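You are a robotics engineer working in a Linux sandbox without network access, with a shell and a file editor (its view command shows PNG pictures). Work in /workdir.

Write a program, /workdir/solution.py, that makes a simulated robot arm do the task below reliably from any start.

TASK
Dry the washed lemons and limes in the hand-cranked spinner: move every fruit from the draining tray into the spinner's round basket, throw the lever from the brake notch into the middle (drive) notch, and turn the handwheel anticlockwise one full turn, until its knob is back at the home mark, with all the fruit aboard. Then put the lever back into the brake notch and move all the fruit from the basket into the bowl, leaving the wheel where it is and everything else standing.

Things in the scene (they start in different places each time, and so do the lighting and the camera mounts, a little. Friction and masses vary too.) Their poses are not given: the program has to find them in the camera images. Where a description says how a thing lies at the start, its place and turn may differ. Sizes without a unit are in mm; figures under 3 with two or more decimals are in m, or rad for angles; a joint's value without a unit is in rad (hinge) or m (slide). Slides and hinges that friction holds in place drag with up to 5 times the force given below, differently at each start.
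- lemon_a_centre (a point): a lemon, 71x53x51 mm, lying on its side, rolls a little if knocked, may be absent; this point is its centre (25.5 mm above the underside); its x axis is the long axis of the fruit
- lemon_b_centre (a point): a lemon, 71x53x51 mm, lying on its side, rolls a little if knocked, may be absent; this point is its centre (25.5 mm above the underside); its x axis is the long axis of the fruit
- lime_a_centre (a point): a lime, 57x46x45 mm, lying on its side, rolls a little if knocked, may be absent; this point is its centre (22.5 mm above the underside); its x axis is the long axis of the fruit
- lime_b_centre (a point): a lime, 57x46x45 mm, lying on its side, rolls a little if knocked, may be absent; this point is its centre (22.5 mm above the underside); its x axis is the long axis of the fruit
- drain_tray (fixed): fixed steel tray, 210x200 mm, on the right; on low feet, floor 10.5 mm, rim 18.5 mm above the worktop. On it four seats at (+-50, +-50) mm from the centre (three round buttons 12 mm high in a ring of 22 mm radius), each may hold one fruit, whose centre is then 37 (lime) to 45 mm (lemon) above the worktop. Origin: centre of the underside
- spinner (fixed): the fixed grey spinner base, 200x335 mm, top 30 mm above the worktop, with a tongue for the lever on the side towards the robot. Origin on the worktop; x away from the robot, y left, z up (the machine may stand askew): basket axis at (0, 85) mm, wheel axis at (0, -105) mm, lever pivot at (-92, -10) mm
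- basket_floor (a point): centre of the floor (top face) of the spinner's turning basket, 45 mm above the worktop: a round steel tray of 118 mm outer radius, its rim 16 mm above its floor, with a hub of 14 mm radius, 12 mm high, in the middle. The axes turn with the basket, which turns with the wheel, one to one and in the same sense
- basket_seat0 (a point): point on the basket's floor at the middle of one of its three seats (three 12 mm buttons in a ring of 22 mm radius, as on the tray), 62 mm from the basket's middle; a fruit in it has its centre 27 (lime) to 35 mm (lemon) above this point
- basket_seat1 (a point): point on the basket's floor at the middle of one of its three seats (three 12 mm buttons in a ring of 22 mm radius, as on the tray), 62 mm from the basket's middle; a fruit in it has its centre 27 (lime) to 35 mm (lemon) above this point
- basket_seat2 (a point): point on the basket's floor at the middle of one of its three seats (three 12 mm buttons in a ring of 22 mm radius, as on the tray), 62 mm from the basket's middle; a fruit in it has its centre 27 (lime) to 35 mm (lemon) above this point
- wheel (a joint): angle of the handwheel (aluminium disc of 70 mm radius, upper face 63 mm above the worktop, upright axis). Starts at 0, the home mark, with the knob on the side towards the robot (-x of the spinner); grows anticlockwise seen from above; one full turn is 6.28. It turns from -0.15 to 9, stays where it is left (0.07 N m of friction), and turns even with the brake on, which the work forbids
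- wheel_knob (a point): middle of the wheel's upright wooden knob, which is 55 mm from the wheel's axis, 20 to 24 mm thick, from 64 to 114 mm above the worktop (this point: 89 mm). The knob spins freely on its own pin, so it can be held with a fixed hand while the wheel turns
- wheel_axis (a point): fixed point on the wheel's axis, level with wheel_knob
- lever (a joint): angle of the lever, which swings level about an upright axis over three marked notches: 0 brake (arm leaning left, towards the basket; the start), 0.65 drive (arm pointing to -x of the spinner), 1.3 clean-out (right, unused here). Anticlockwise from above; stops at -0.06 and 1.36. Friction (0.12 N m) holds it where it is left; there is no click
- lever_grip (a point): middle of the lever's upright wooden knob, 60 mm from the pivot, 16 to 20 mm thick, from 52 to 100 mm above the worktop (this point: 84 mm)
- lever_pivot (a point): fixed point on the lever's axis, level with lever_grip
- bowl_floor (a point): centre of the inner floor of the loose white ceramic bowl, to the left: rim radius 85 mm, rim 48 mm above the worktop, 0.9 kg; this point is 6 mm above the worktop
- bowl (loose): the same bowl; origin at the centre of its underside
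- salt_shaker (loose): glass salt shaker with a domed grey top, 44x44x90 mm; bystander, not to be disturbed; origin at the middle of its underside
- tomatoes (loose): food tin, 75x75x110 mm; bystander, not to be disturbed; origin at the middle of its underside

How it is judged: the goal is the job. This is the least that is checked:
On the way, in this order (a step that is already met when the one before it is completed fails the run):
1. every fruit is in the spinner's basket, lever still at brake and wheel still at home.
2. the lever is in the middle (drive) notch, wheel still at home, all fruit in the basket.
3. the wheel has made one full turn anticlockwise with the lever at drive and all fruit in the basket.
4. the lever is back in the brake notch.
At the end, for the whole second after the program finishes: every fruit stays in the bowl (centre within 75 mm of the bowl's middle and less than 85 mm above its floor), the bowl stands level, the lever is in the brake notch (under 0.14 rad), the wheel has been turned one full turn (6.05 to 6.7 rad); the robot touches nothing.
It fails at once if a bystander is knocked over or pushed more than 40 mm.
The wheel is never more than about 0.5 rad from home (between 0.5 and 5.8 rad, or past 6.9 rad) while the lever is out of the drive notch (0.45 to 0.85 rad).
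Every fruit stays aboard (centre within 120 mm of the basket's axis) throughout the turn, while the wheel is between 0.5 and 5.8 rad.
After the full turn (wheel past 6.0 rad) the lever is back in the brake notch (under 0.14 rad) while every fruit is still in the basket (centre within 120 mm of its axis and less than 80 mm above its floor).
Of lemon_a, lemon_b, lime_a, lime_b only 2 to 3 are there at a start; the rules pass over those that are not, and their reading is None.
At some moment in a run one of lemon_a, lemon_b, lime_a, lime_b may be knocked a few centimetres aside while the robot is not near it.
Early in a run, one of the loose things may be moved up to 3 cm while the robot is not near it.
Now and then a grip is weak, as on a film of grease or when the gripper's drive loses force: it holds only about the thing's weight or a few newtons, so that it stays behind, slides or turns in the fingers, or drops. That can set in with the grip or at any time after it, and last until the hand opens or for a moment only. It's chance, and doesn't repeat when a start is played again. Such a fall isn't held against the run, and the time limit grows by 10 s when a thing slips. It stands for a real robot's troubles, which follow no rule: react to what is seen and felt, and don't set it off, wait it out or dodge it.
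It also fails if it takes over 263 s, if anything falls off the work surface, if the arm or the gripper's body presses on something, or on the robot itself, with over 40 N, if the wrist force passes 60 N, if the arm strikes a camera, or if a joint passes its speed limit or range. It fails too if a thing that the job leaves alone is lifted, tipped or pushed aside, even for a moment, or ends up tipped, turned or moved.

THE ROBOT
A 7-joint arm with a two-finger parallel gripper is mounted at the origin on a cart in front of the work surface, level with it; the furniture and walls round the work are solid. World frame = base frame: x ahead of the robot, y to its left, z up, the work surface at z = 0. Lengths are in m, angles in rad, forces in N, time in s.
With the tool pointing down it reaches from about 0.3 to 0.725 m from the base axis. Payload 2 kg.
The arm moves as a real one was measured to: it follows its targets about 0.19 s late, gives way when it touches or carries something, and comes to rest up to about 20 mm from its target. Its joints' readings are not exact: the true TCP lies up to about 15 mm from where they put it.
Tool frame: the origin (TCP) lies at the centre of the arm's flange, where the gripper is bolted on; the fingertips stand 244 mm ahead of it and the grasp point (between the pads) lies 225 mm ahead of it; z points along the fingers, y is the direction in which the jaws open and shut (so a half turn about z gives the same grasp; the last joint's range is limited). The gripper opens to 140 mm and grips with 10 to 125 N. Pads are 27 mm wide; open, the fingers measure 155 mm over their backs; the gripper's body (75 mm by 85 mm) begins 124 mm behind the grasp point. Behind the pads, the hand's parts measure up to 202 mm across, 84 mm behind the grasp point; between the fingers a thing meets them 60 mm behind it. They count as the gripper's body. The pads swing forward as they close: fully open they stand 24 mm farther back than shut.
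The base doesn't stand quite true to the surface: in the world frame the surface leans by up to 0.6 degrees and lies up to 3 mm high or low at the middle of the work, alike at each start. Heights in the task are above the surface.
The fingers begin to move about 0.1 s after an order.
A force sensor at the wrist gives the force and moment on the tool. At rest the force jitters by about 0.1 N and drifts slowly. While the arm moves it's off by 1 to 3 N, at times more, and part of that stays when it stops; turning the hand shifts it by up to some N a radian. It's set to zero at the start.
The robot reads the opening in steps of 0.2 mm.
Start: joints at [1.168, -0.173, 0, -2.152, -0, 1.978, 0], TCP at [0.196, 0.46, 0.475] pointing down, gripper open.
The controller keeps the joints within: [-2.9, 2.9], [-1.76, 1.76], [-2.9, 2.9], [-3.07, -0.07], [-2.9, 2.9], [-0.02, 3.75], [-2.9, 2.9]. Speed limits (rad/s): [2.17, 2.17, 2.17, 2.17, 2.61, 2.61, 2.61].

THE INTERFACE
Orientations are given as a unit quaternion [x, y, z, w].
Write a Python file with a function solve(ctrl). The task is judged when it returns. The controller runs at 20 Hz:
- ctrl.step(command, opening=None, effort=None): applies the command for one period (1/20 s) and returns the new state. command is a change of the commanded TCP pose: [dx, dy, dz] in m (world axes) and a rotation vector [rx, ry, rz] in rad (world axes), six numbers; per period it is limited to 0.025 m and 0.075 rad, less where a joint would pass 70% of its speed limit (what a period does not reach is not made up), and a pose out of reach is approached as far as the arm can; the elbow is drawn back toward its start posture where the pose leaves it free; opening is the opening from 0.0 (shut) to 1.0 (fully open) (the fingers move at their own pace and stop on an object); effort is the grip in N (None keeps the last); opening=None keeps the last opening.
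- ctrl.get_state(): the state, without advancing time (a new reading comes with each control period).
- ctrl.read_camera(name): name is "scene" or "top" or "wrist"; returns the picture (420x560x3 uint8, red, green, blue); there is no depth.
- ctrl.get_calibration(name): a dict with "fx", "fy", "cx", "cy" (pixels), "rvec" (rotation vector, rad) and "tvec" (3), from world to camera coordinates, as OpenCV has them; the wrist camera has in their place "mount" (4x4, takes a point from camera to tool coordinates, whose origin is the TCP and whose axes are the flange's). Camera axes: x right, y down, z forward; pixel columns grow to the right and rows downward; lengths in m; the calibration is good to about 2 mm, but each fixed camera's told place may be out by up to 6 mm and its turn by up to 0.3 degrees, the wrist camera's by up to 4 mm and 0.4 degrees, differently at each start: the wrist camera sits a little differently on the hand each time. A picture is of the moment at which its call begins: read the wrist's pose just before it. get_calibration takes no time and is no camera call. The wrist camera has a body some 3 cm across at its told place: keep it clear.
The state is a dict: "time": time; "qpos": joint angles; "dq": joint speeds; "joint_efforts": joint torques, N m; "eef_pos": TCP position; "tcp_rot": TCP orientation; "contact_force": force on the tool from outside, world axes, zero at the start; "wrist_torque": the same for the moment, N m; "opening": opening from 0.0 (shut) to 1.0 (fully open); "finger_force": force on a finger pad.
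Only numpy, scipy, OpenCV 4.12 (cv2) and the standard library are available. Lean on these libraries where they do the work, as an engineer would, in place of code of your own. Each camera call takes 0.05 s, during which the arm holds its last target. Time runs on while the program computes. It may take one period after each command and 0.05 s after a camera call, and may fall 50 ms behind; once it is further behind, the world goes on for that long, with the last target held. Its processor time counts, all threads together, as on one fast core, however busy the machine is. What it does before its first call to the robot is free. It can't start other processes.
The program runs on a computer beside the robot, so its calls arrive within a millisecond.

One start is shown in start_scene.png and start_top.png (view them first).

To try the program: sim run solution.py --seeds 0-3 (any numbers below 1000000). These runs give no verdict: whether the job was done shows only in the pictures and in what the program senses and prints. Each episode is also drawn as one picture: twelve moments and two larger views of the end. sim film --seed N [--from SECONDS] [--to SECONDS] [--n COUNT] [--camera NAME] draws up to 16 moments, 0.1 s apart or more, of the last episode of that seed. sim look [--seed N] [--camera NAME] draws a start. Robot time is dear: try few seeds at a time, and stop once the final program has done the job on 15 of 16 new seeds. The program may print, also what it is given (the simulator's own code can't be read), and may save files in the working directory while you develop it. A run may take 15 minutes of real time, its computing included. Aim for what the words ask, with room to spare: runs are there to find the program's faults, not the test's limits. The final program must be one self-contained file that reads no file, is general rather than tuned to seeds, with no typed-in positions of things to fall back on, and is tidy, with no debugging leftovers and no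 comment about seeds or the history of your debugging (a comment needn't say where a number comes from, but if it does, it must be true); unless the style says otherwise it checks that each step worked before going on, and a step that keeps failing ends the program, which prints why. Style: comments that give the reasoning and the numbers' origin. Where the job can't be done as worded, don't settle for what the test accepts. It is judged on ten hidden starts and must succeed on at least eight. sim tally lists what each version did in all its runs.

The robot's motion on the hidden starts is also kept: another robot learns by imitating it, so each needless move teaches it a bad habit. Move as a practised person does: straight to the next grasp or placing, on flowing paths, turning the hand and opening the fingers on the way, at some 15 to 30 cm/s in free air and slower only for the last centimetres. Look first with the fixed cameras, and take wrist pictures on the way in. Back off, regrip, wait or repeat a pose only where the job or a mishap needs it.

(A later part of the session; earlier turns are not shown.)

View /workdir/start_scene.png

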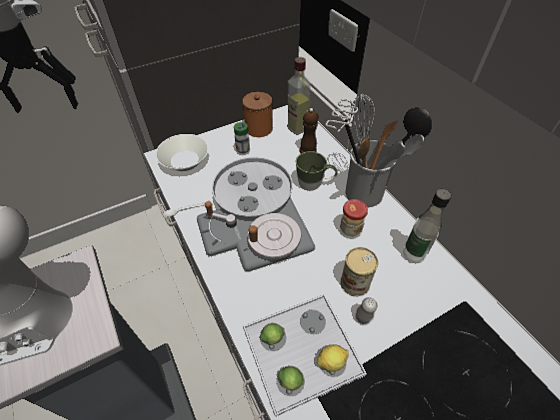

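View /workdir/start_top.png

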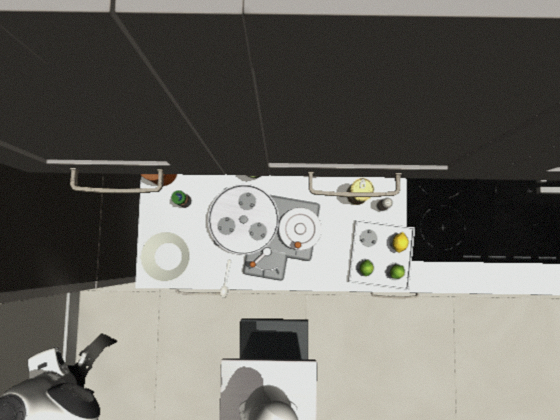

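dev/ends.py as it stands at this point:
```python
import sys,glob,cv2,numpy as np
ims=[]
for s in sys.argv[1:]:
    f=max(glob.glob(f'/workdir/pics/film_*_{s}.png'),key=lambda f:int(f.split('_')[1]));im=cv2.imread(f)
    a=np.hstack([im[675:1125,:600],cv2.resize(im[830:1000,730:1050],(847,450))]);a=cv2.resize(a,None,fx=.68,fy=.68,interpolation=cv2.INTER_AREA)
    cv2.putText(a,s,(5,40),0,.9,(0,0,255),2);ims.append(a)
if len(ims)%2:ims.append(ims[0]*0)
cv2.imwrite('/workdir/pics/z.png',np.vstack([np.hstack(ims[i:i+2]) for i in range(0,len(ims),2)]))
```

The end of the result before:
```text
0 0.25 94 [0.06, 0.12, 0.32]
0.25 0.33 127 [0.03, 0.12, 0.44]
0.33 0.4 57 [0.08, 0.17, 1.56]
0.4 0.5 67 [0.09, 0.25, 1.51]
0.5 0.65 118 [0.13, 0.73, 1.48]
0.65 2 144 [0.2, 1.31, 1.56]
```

```bash
cd /workdir && md5sum solution.py; sim run solution.py --seeds 200-203; sim run solution.py --seeds 204-207; python3 dev/ends.py 200 201 202 203 204 205 206 207
```

```text
5b86c0a64c811ce7d8800adae209b810  solution.py
seed 200: ran (60.86 s, 0.26 s of it while the program computed)
  peaks (forces smoothed over 0.04 s; joint_speed as a share of its limit): {'wrist_N': 8.85, 'joint_speed': 0.52}
  printed:
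    done: the fruit is spun and lies in the bowl
seed 201: ran (66.48 s, 0.42 s of it while the program computed)
  peaks (forces smoothed over 0.04 s; joint_speed as a share of its limit): {'wrist_N': 14.11, 'joint_speed': 0.51}
  printed:
    done: the fruit is spun and lies in the bowl
seed 202: ran (51.1 s, 0.15 s of it while the program computed)
  peaks (forces smoothed over 0.04 s; joint_speed as a share of its limit): {'wrist_N': 7.61, 'joint_speed': 0.53}
  printed:
    done: the fruit is spun and lies in the bowl
seed 203: ran (61.53 s, 0.28 s of it while the program computed)
  peaks (forces smoothed over 0.04 s; joint_speed as a share of its limit): {'wrist_N': 5.05, 'joint_speed': 0.53}
  printed:
    done: the fruit is spun and lies in the bowl
seed 200 drawn, picture: /workdir/pics/film_188_200.png
seed 201 drawn, picture: /workdir/pics/film_188_201.png
seed 202 drawn, picture: /workdir/pics/film_188_202.png
seed 203 drawn, picture: /workdir/pics/film_188_203.png
4 run
seed 204: ran (52.56 s, 0.41 s of it while the program computed)
  peaks (forces smoothed over 0.04 s; joint_speed as a share of its limit): {'wrist_N': 4.77, 'joint_speed': 0.42}
  printed:
    a lime slipped from the fingers
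    done: the fruit is spun and lies in the bowl
seed 205: ran (49.69 s, 0.29 s of it while the program computed)
  peaks (forces smoothed over 0.04 s; joint_speed as a share of its limit): {'wrist_N': 7.41, 'joint_speed': 0.52}
  printed:
    done: the fruit is spun and lies in the bowl
seed 206: ran (60.08 s, 0.42 s of it while the program computed)
  peaks (forces smoothed over 0.04 s; joint_speed as a share of its limit): {'wrist_N': 7.01, 'joint_speed': 0.52}
  printed:
    done: the fruit is spun and lies in the bowl
seed 207: ran (46.36 s, 0.36 s of it while the program computed)
  peaks (forces smoothed over 0.04 s; joint_speed as a share of its limit): {'wrist_N': 6.72, 'joint_speed': 0.53}
  printed:
    done: the fruit is spun and lies in the bowl
seed 204 drawn, picture: /workdir/pics/film_192_204.png
seed 205 drawn, picture: /workdir/pics/film_192_205.png
seed 206 drawn, picture: /workdir/pics/film_192_206.png
seed 207 drawn, picture: /workdir/pics/film_192_207.png
4 run
```

View /workdir/pics/z.png

View /workdir/pics/film_192_204.png

View /workdir/pics/film_188_201.png

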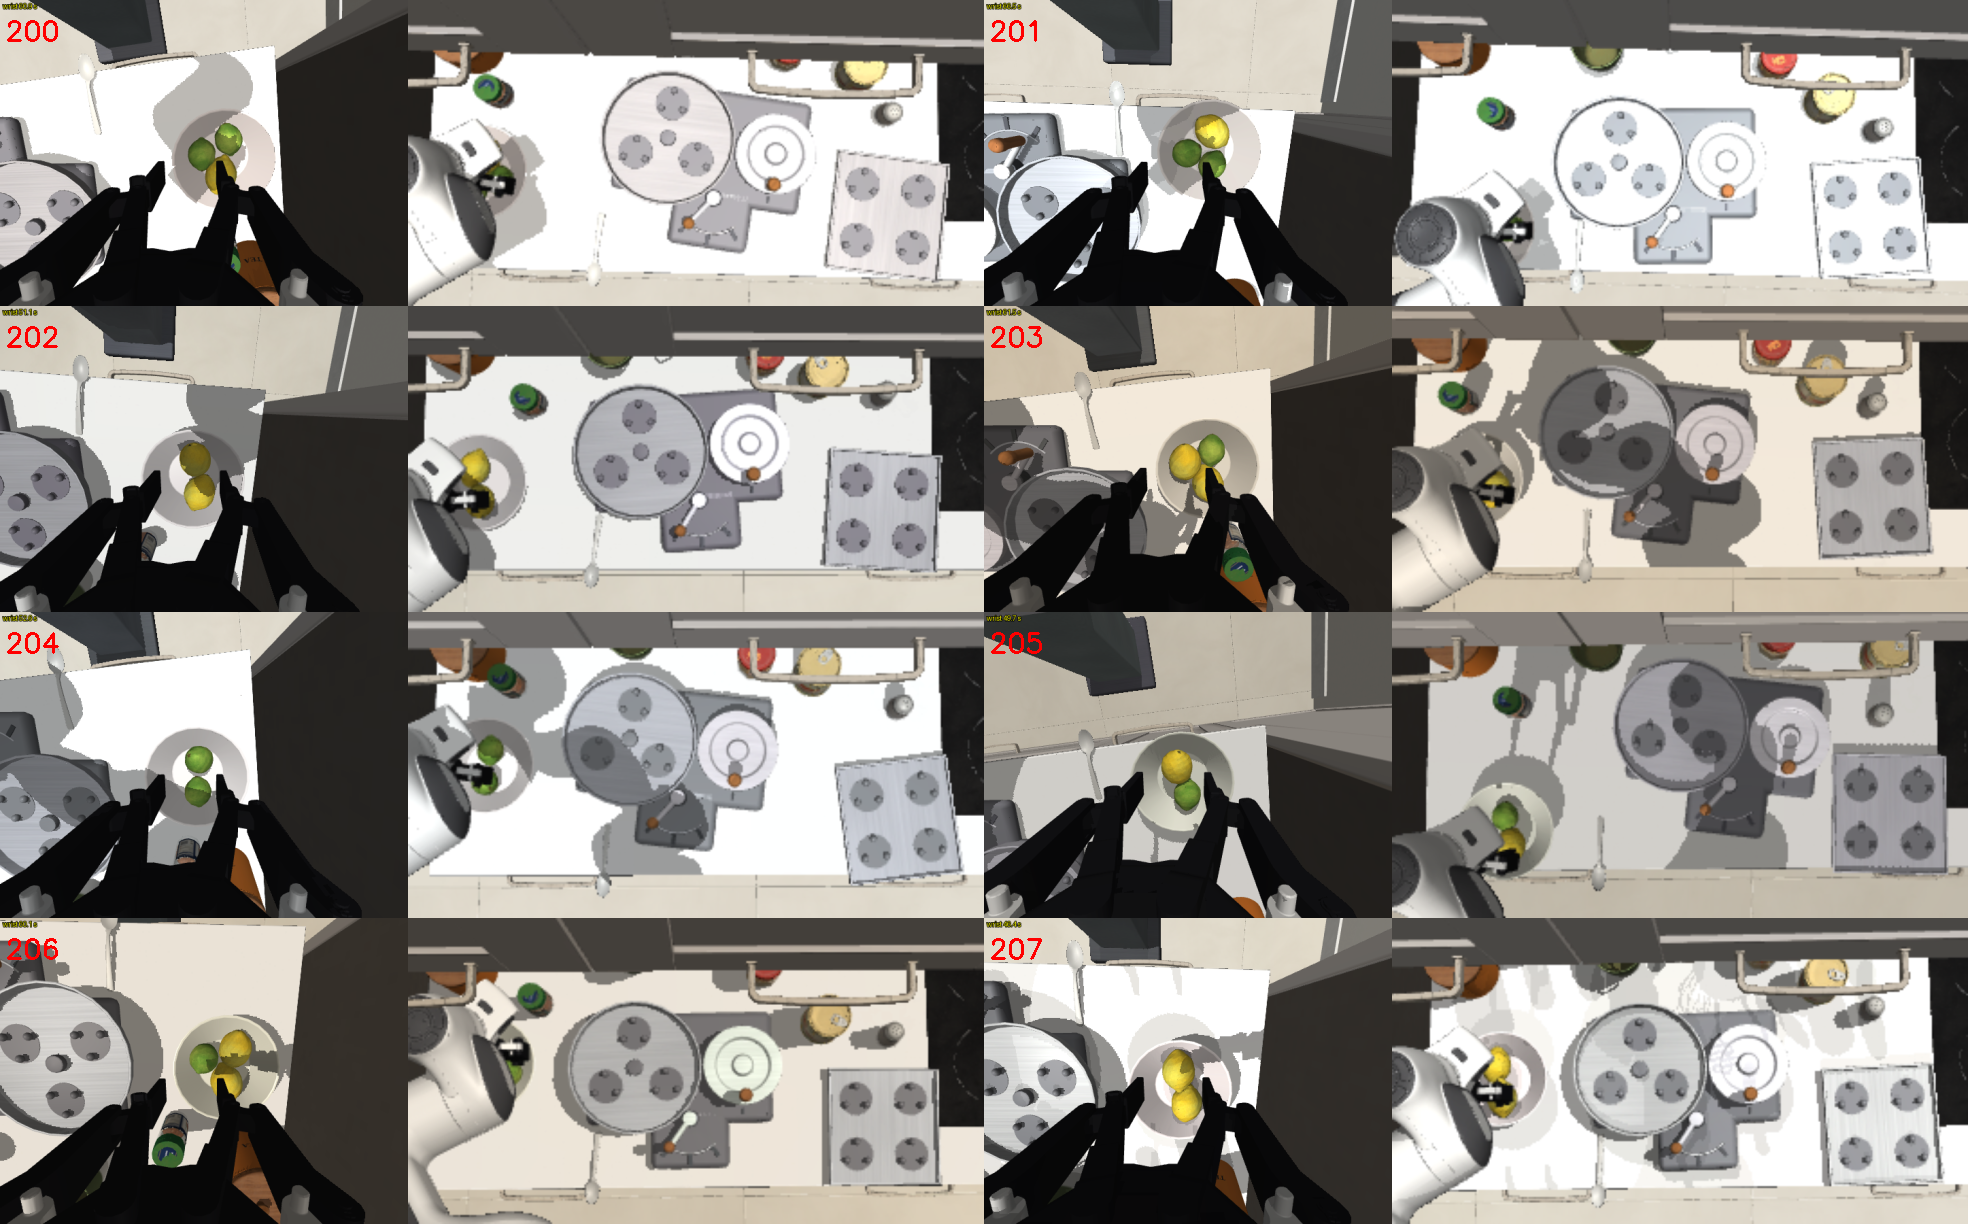

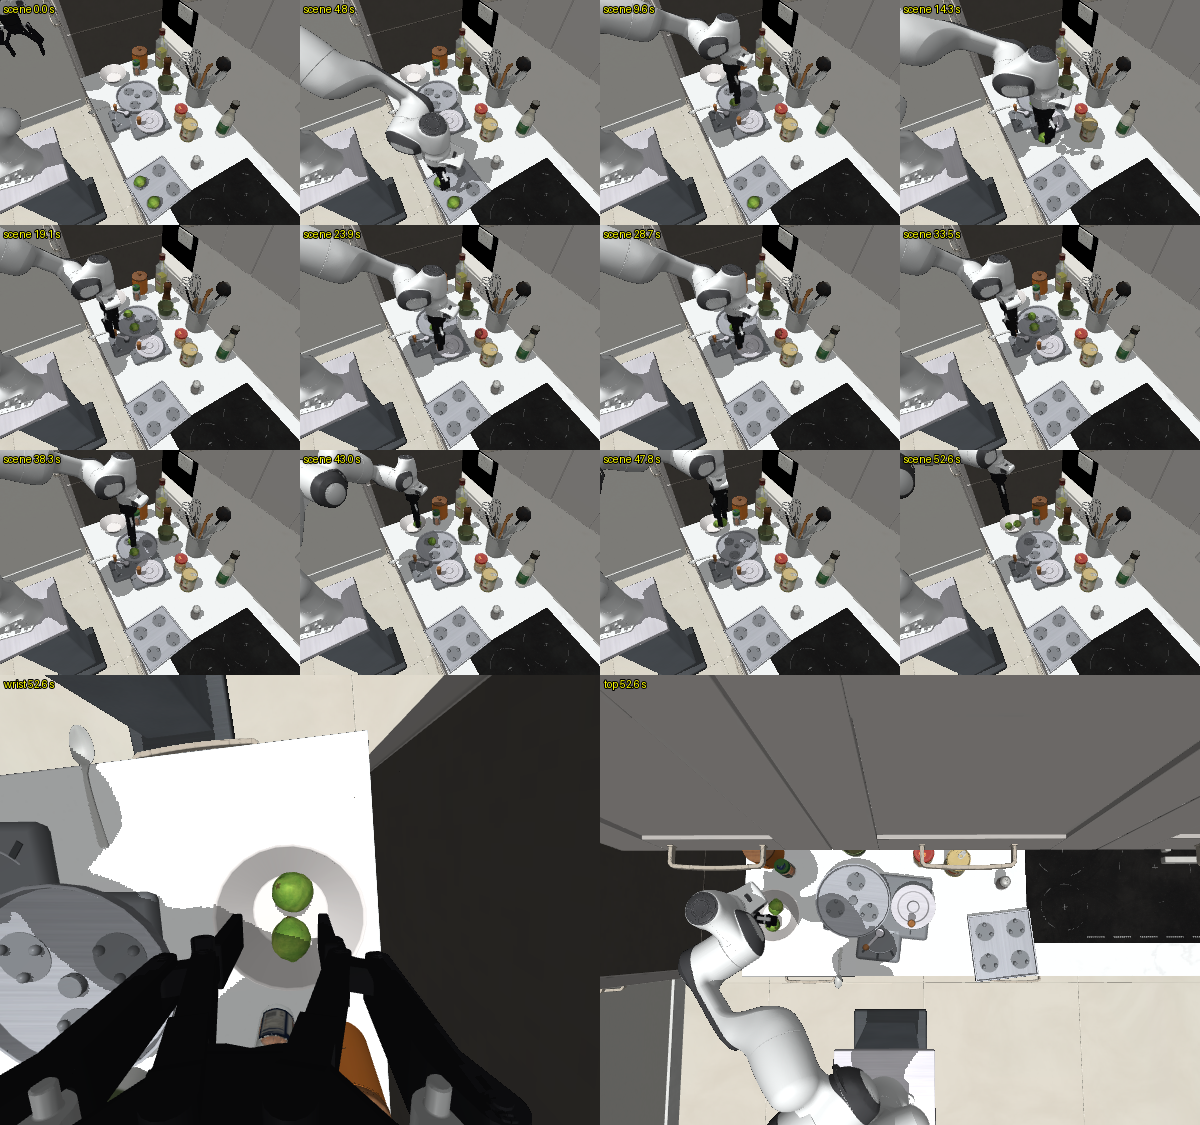

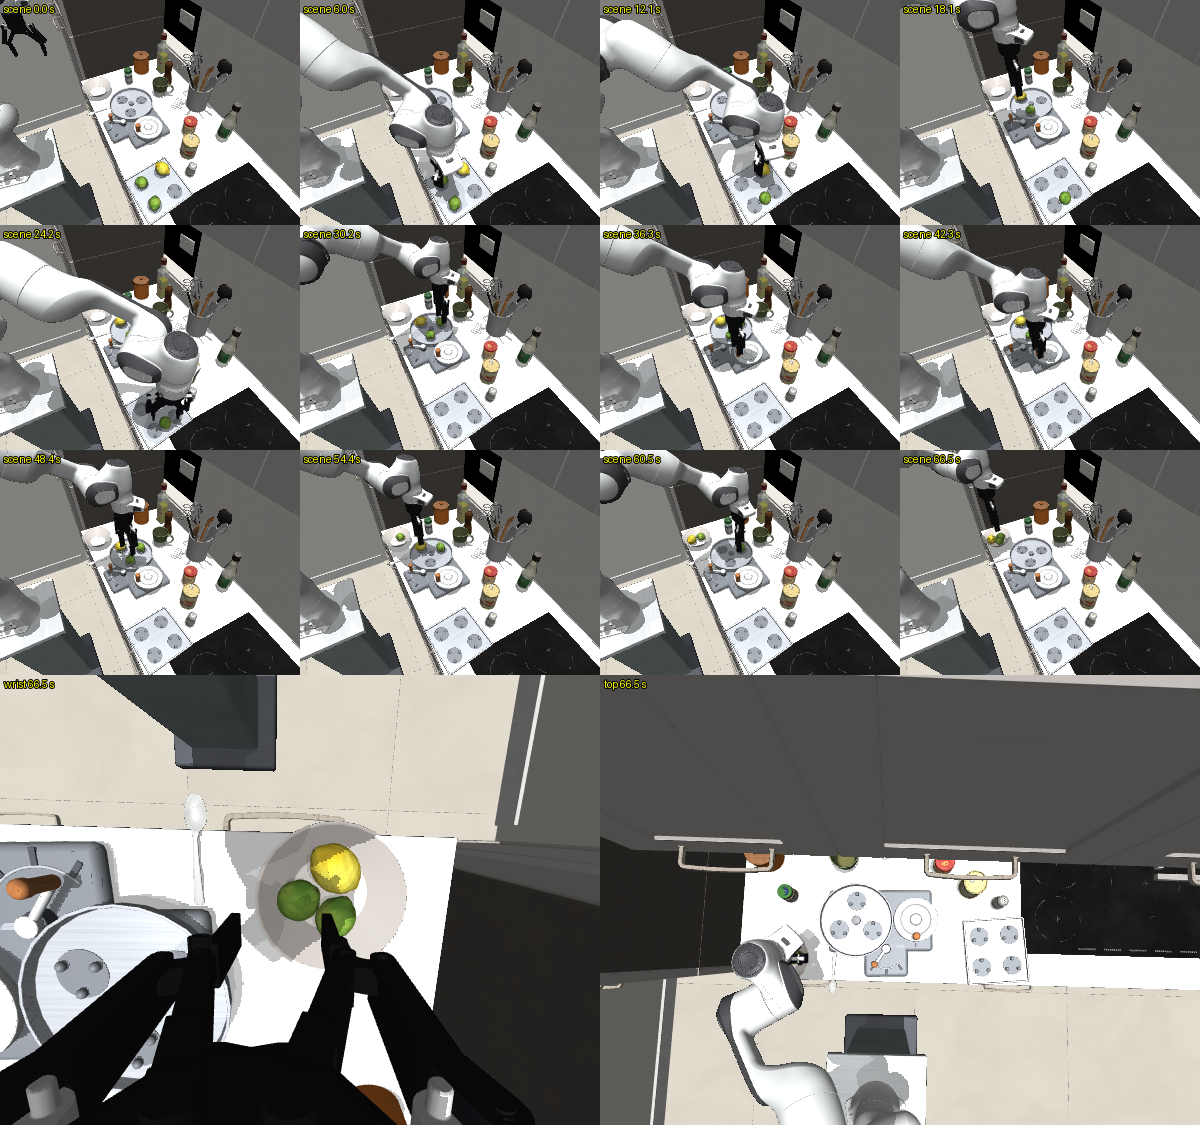

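```bash
cd /workdir && sim run solution.py --seeds 208-211; sim run solution.py --seeds 212-215; python3 dev/ends.py 208 209 210 211 212 213 214 215; md5sum solution.py; sim tally
```

```text
seed 208: ran (66.42 s, 0.22 s of it while the program computed)
  peaks (forces smoothed over 0.04 s; joint_speed as a share of its limit): {'wrist_N': 9.21, 'joint_speed': 0.53}
  printed:
    done: the fruit is spun and lies in the bowl
seed 209: ran (60.12 s, 0.22 s of it while the program computed)
  peaks (forces smoothed over 0.04 s; joint_speed as a share of its limit): {'wrist_N': 5.36, 'joint_speed': 0.52}
  printed:
    done: the fruit is spun and lies in the bowl
seed 210: ran (63.88 s, 0.23 s of it while the program computed)
  peaks (forces smoothed over 0.04 s; joint_speed as a share of its limit): {'wrist_N': 8.31, 'joint_speed': 0.53}
  printed:
    done: the fruit is spun and lies in the bowl
seed 211: ran (61.27 s, 0.22 s of it while the program computed)
  peaks (forces smoothed over 0.04 s; joint_speed as a share of its limit): {'wrist_N': 6.74, 'joint_speed': 0.53}
  printed:
    done: the fruit is spun and lies in the bowl
seed 208 drawn, picture: /workdir/pics/film_196_208.png
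seed 209 drawn, picture: /workdir/pics/film_196_209.png
seed 210 drawn, picture: /workdir/pics/film_196_210.png
seed 211 drawn, picture: /workdir/pics/film_196_211.png
4 run
seed 212: ran (58.58 s, 0.28 s of it while the program computed)
  peaks (forces smoothed over 0.04 s; joint_speed as a share of its limit): {'wrist_N': 7.64, 'joint_speed': 0.42}
  printed:
    done: the fruit is spun and lies in the bowl
seed 213: ran (45.48 s, 0.23 s of it while the program computed)
  peaks (forces smoothed over 0.04 s; joint_speed as a share of its limit): {'wrist_N': 7.91, 'joint_speed': 0.52}
  printed:
    done: the fruit is spun and lies in the bowl
seed 214: ran (46.91 s, 0.21 s of it while the program computed)
  peaks (forces smoothed over 0.04 s; joint_speed as a share of its limit): {'wrist_N': 7.01, 'joint_speed': 0.54}
  printed:
    done: the fruit is spun and lies in the bowl
seed 215: ran (47.12 s, 0.27 s of it while the program computed)
  peaks (forces smoothed over 0.04 s; joint_speed as a share of its limit): {'wrist_N': 7.37, 'joint_speed': 0.51}
  printed:
    done: the fruit is spun and lies in the bowl
seed 212 drawn, picture: /workdir/pics/film_200_212.png
seed 213 drawn, picture: /workdir/pics/film_200_213.png
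seed 214 drawn, picture: /workdir/pics/film_200_214.png
seed 215 drawn, picture: /workdir/pics/film_200_215.png
4 run
5b86c0a64c811ce7d8800adae209b810  solution.py
versions 1-3: 18 runs
version 4, dev/run.py: 3 runs, on seeds 1-3; peak wrist force 25 N, highest fall 9 mm, largest shift of a thing to be left alone 0 mm
version 5, dev/run.py: 4 runs, on seeds 4-7; peak wrist force 30 N, highest fall 96 mm, largest shift of a thing to be left alone 0 mm
version 6, dev/run.py: 2 runs, on seeds 6-7; peak wrist force 45 N, highest fall 63 mm, largest shift of a thing to be left alone 0 mm
version 7, dev/run.py: 4 runs, on seeds 16-19; peak wrist force 25 N, highest fall 933 mm, largest shift of a thing to be left alone 0 mm
version 8, dev/run.py: 4 runs, on seeds 20-23; peak wrist force 11 N, highest fall 75 mm, largest shift of a thing to be left alone 0 mm
version 9, dev/run.py: 4 runs, on seeds 24-27; peak wrist force 9 N, highest fall 118 mm, largest shift of a thing to be left alone 0 mm
version 10, dev/grab.py: 36 runs, on seeds 28-63; peak wrist force 0 N, highest fall 0 mm, largest shift of a thing to be left alone 0 mm
version 11, dev/run.py: 4 runs, on seeds 20,24,32,52; peak wrist force 12 N, highest fall 8 mm, largest shift of a thing to be left alone 0 mm
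version 12, solution.py: 4 runs, on seeds 100-103; peak wrist force 11 N, highest fall 4 mm, largest shift of a thing to be left alone 0 mm
version 13, dev/grab.py: 97 runs, on seeds 64-99,103-163; peak wrist force 0 N, highest fall 0 mm, largest shift of a thing to be left alone 0 mm
version 14, dev/run.py: 4 runs, on seeds 92,103,109,151; peak wrist force 7 N, highest fall 10 mm, largest shift of a thing to be left alone 0 mm
version 15, solution.py as it stands: 16 runs, on seeds 200-215; peak wrist force 14 N, highest fall 12 mm, largest shift of a thing to be left alone 0 mm
```

View /workdir/pics/z.png

```bash
cd /workdir && grep -niE "seed|debug|todo|open\(|pickle|import os" solution.py; grep -n "^import\|^from" solution.py; wc -l solution.py; sim film --seed 208 --n 16 | tail -1
```

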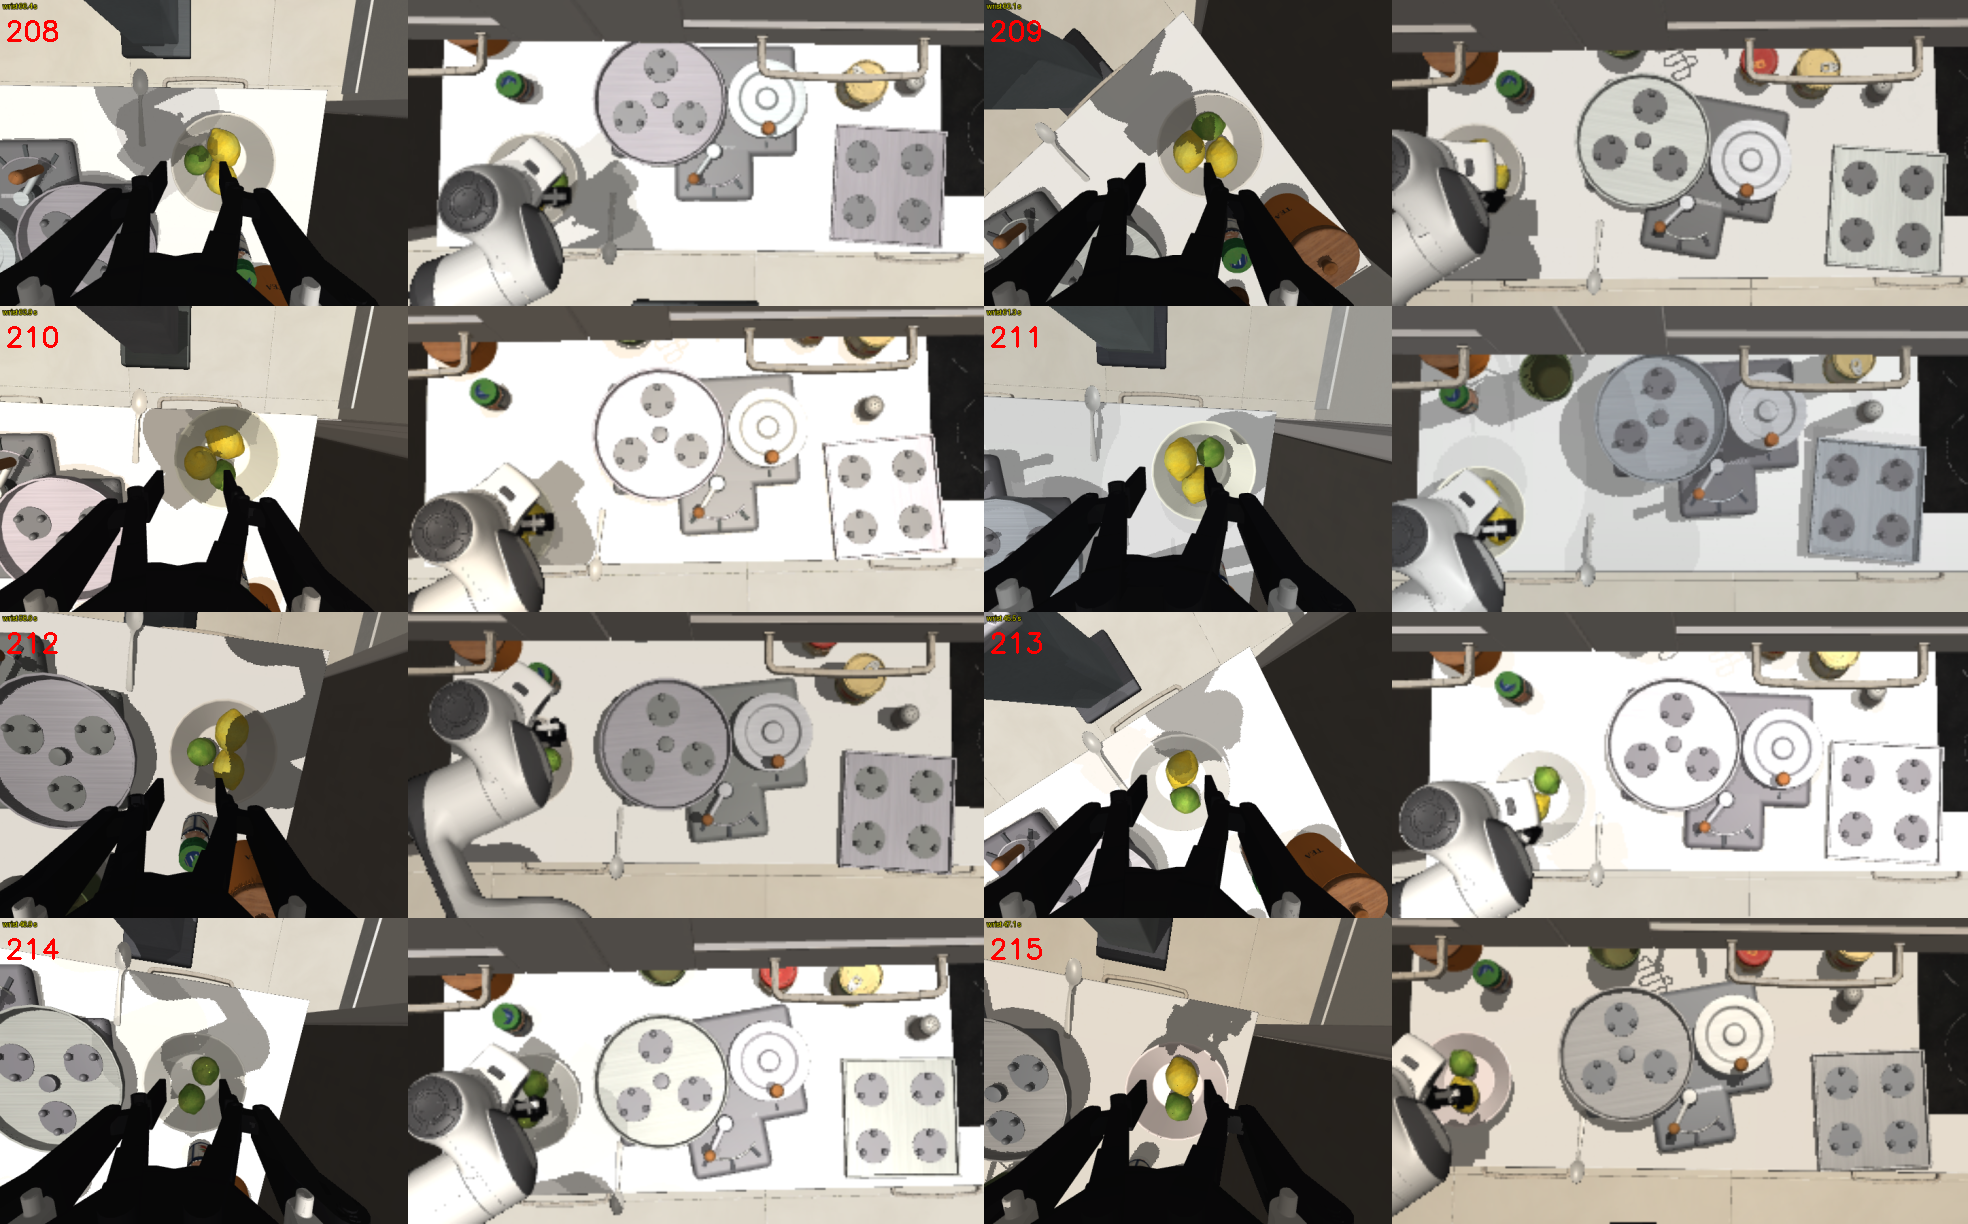

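```text
14:from collections import deque, namedtuple
15:from copy import copy
16:from functools import cached_property
18:import cv2
19:import numpy as np
20:from scipy.linalg import block_diag
21:from scipy.optimize import approx_fprime, least_squares, linear_sum_assignment
22:from scipy.spatial.transform import Rotation
1507 solution.py
picture: /workdir/pics/part_1_208.png
```

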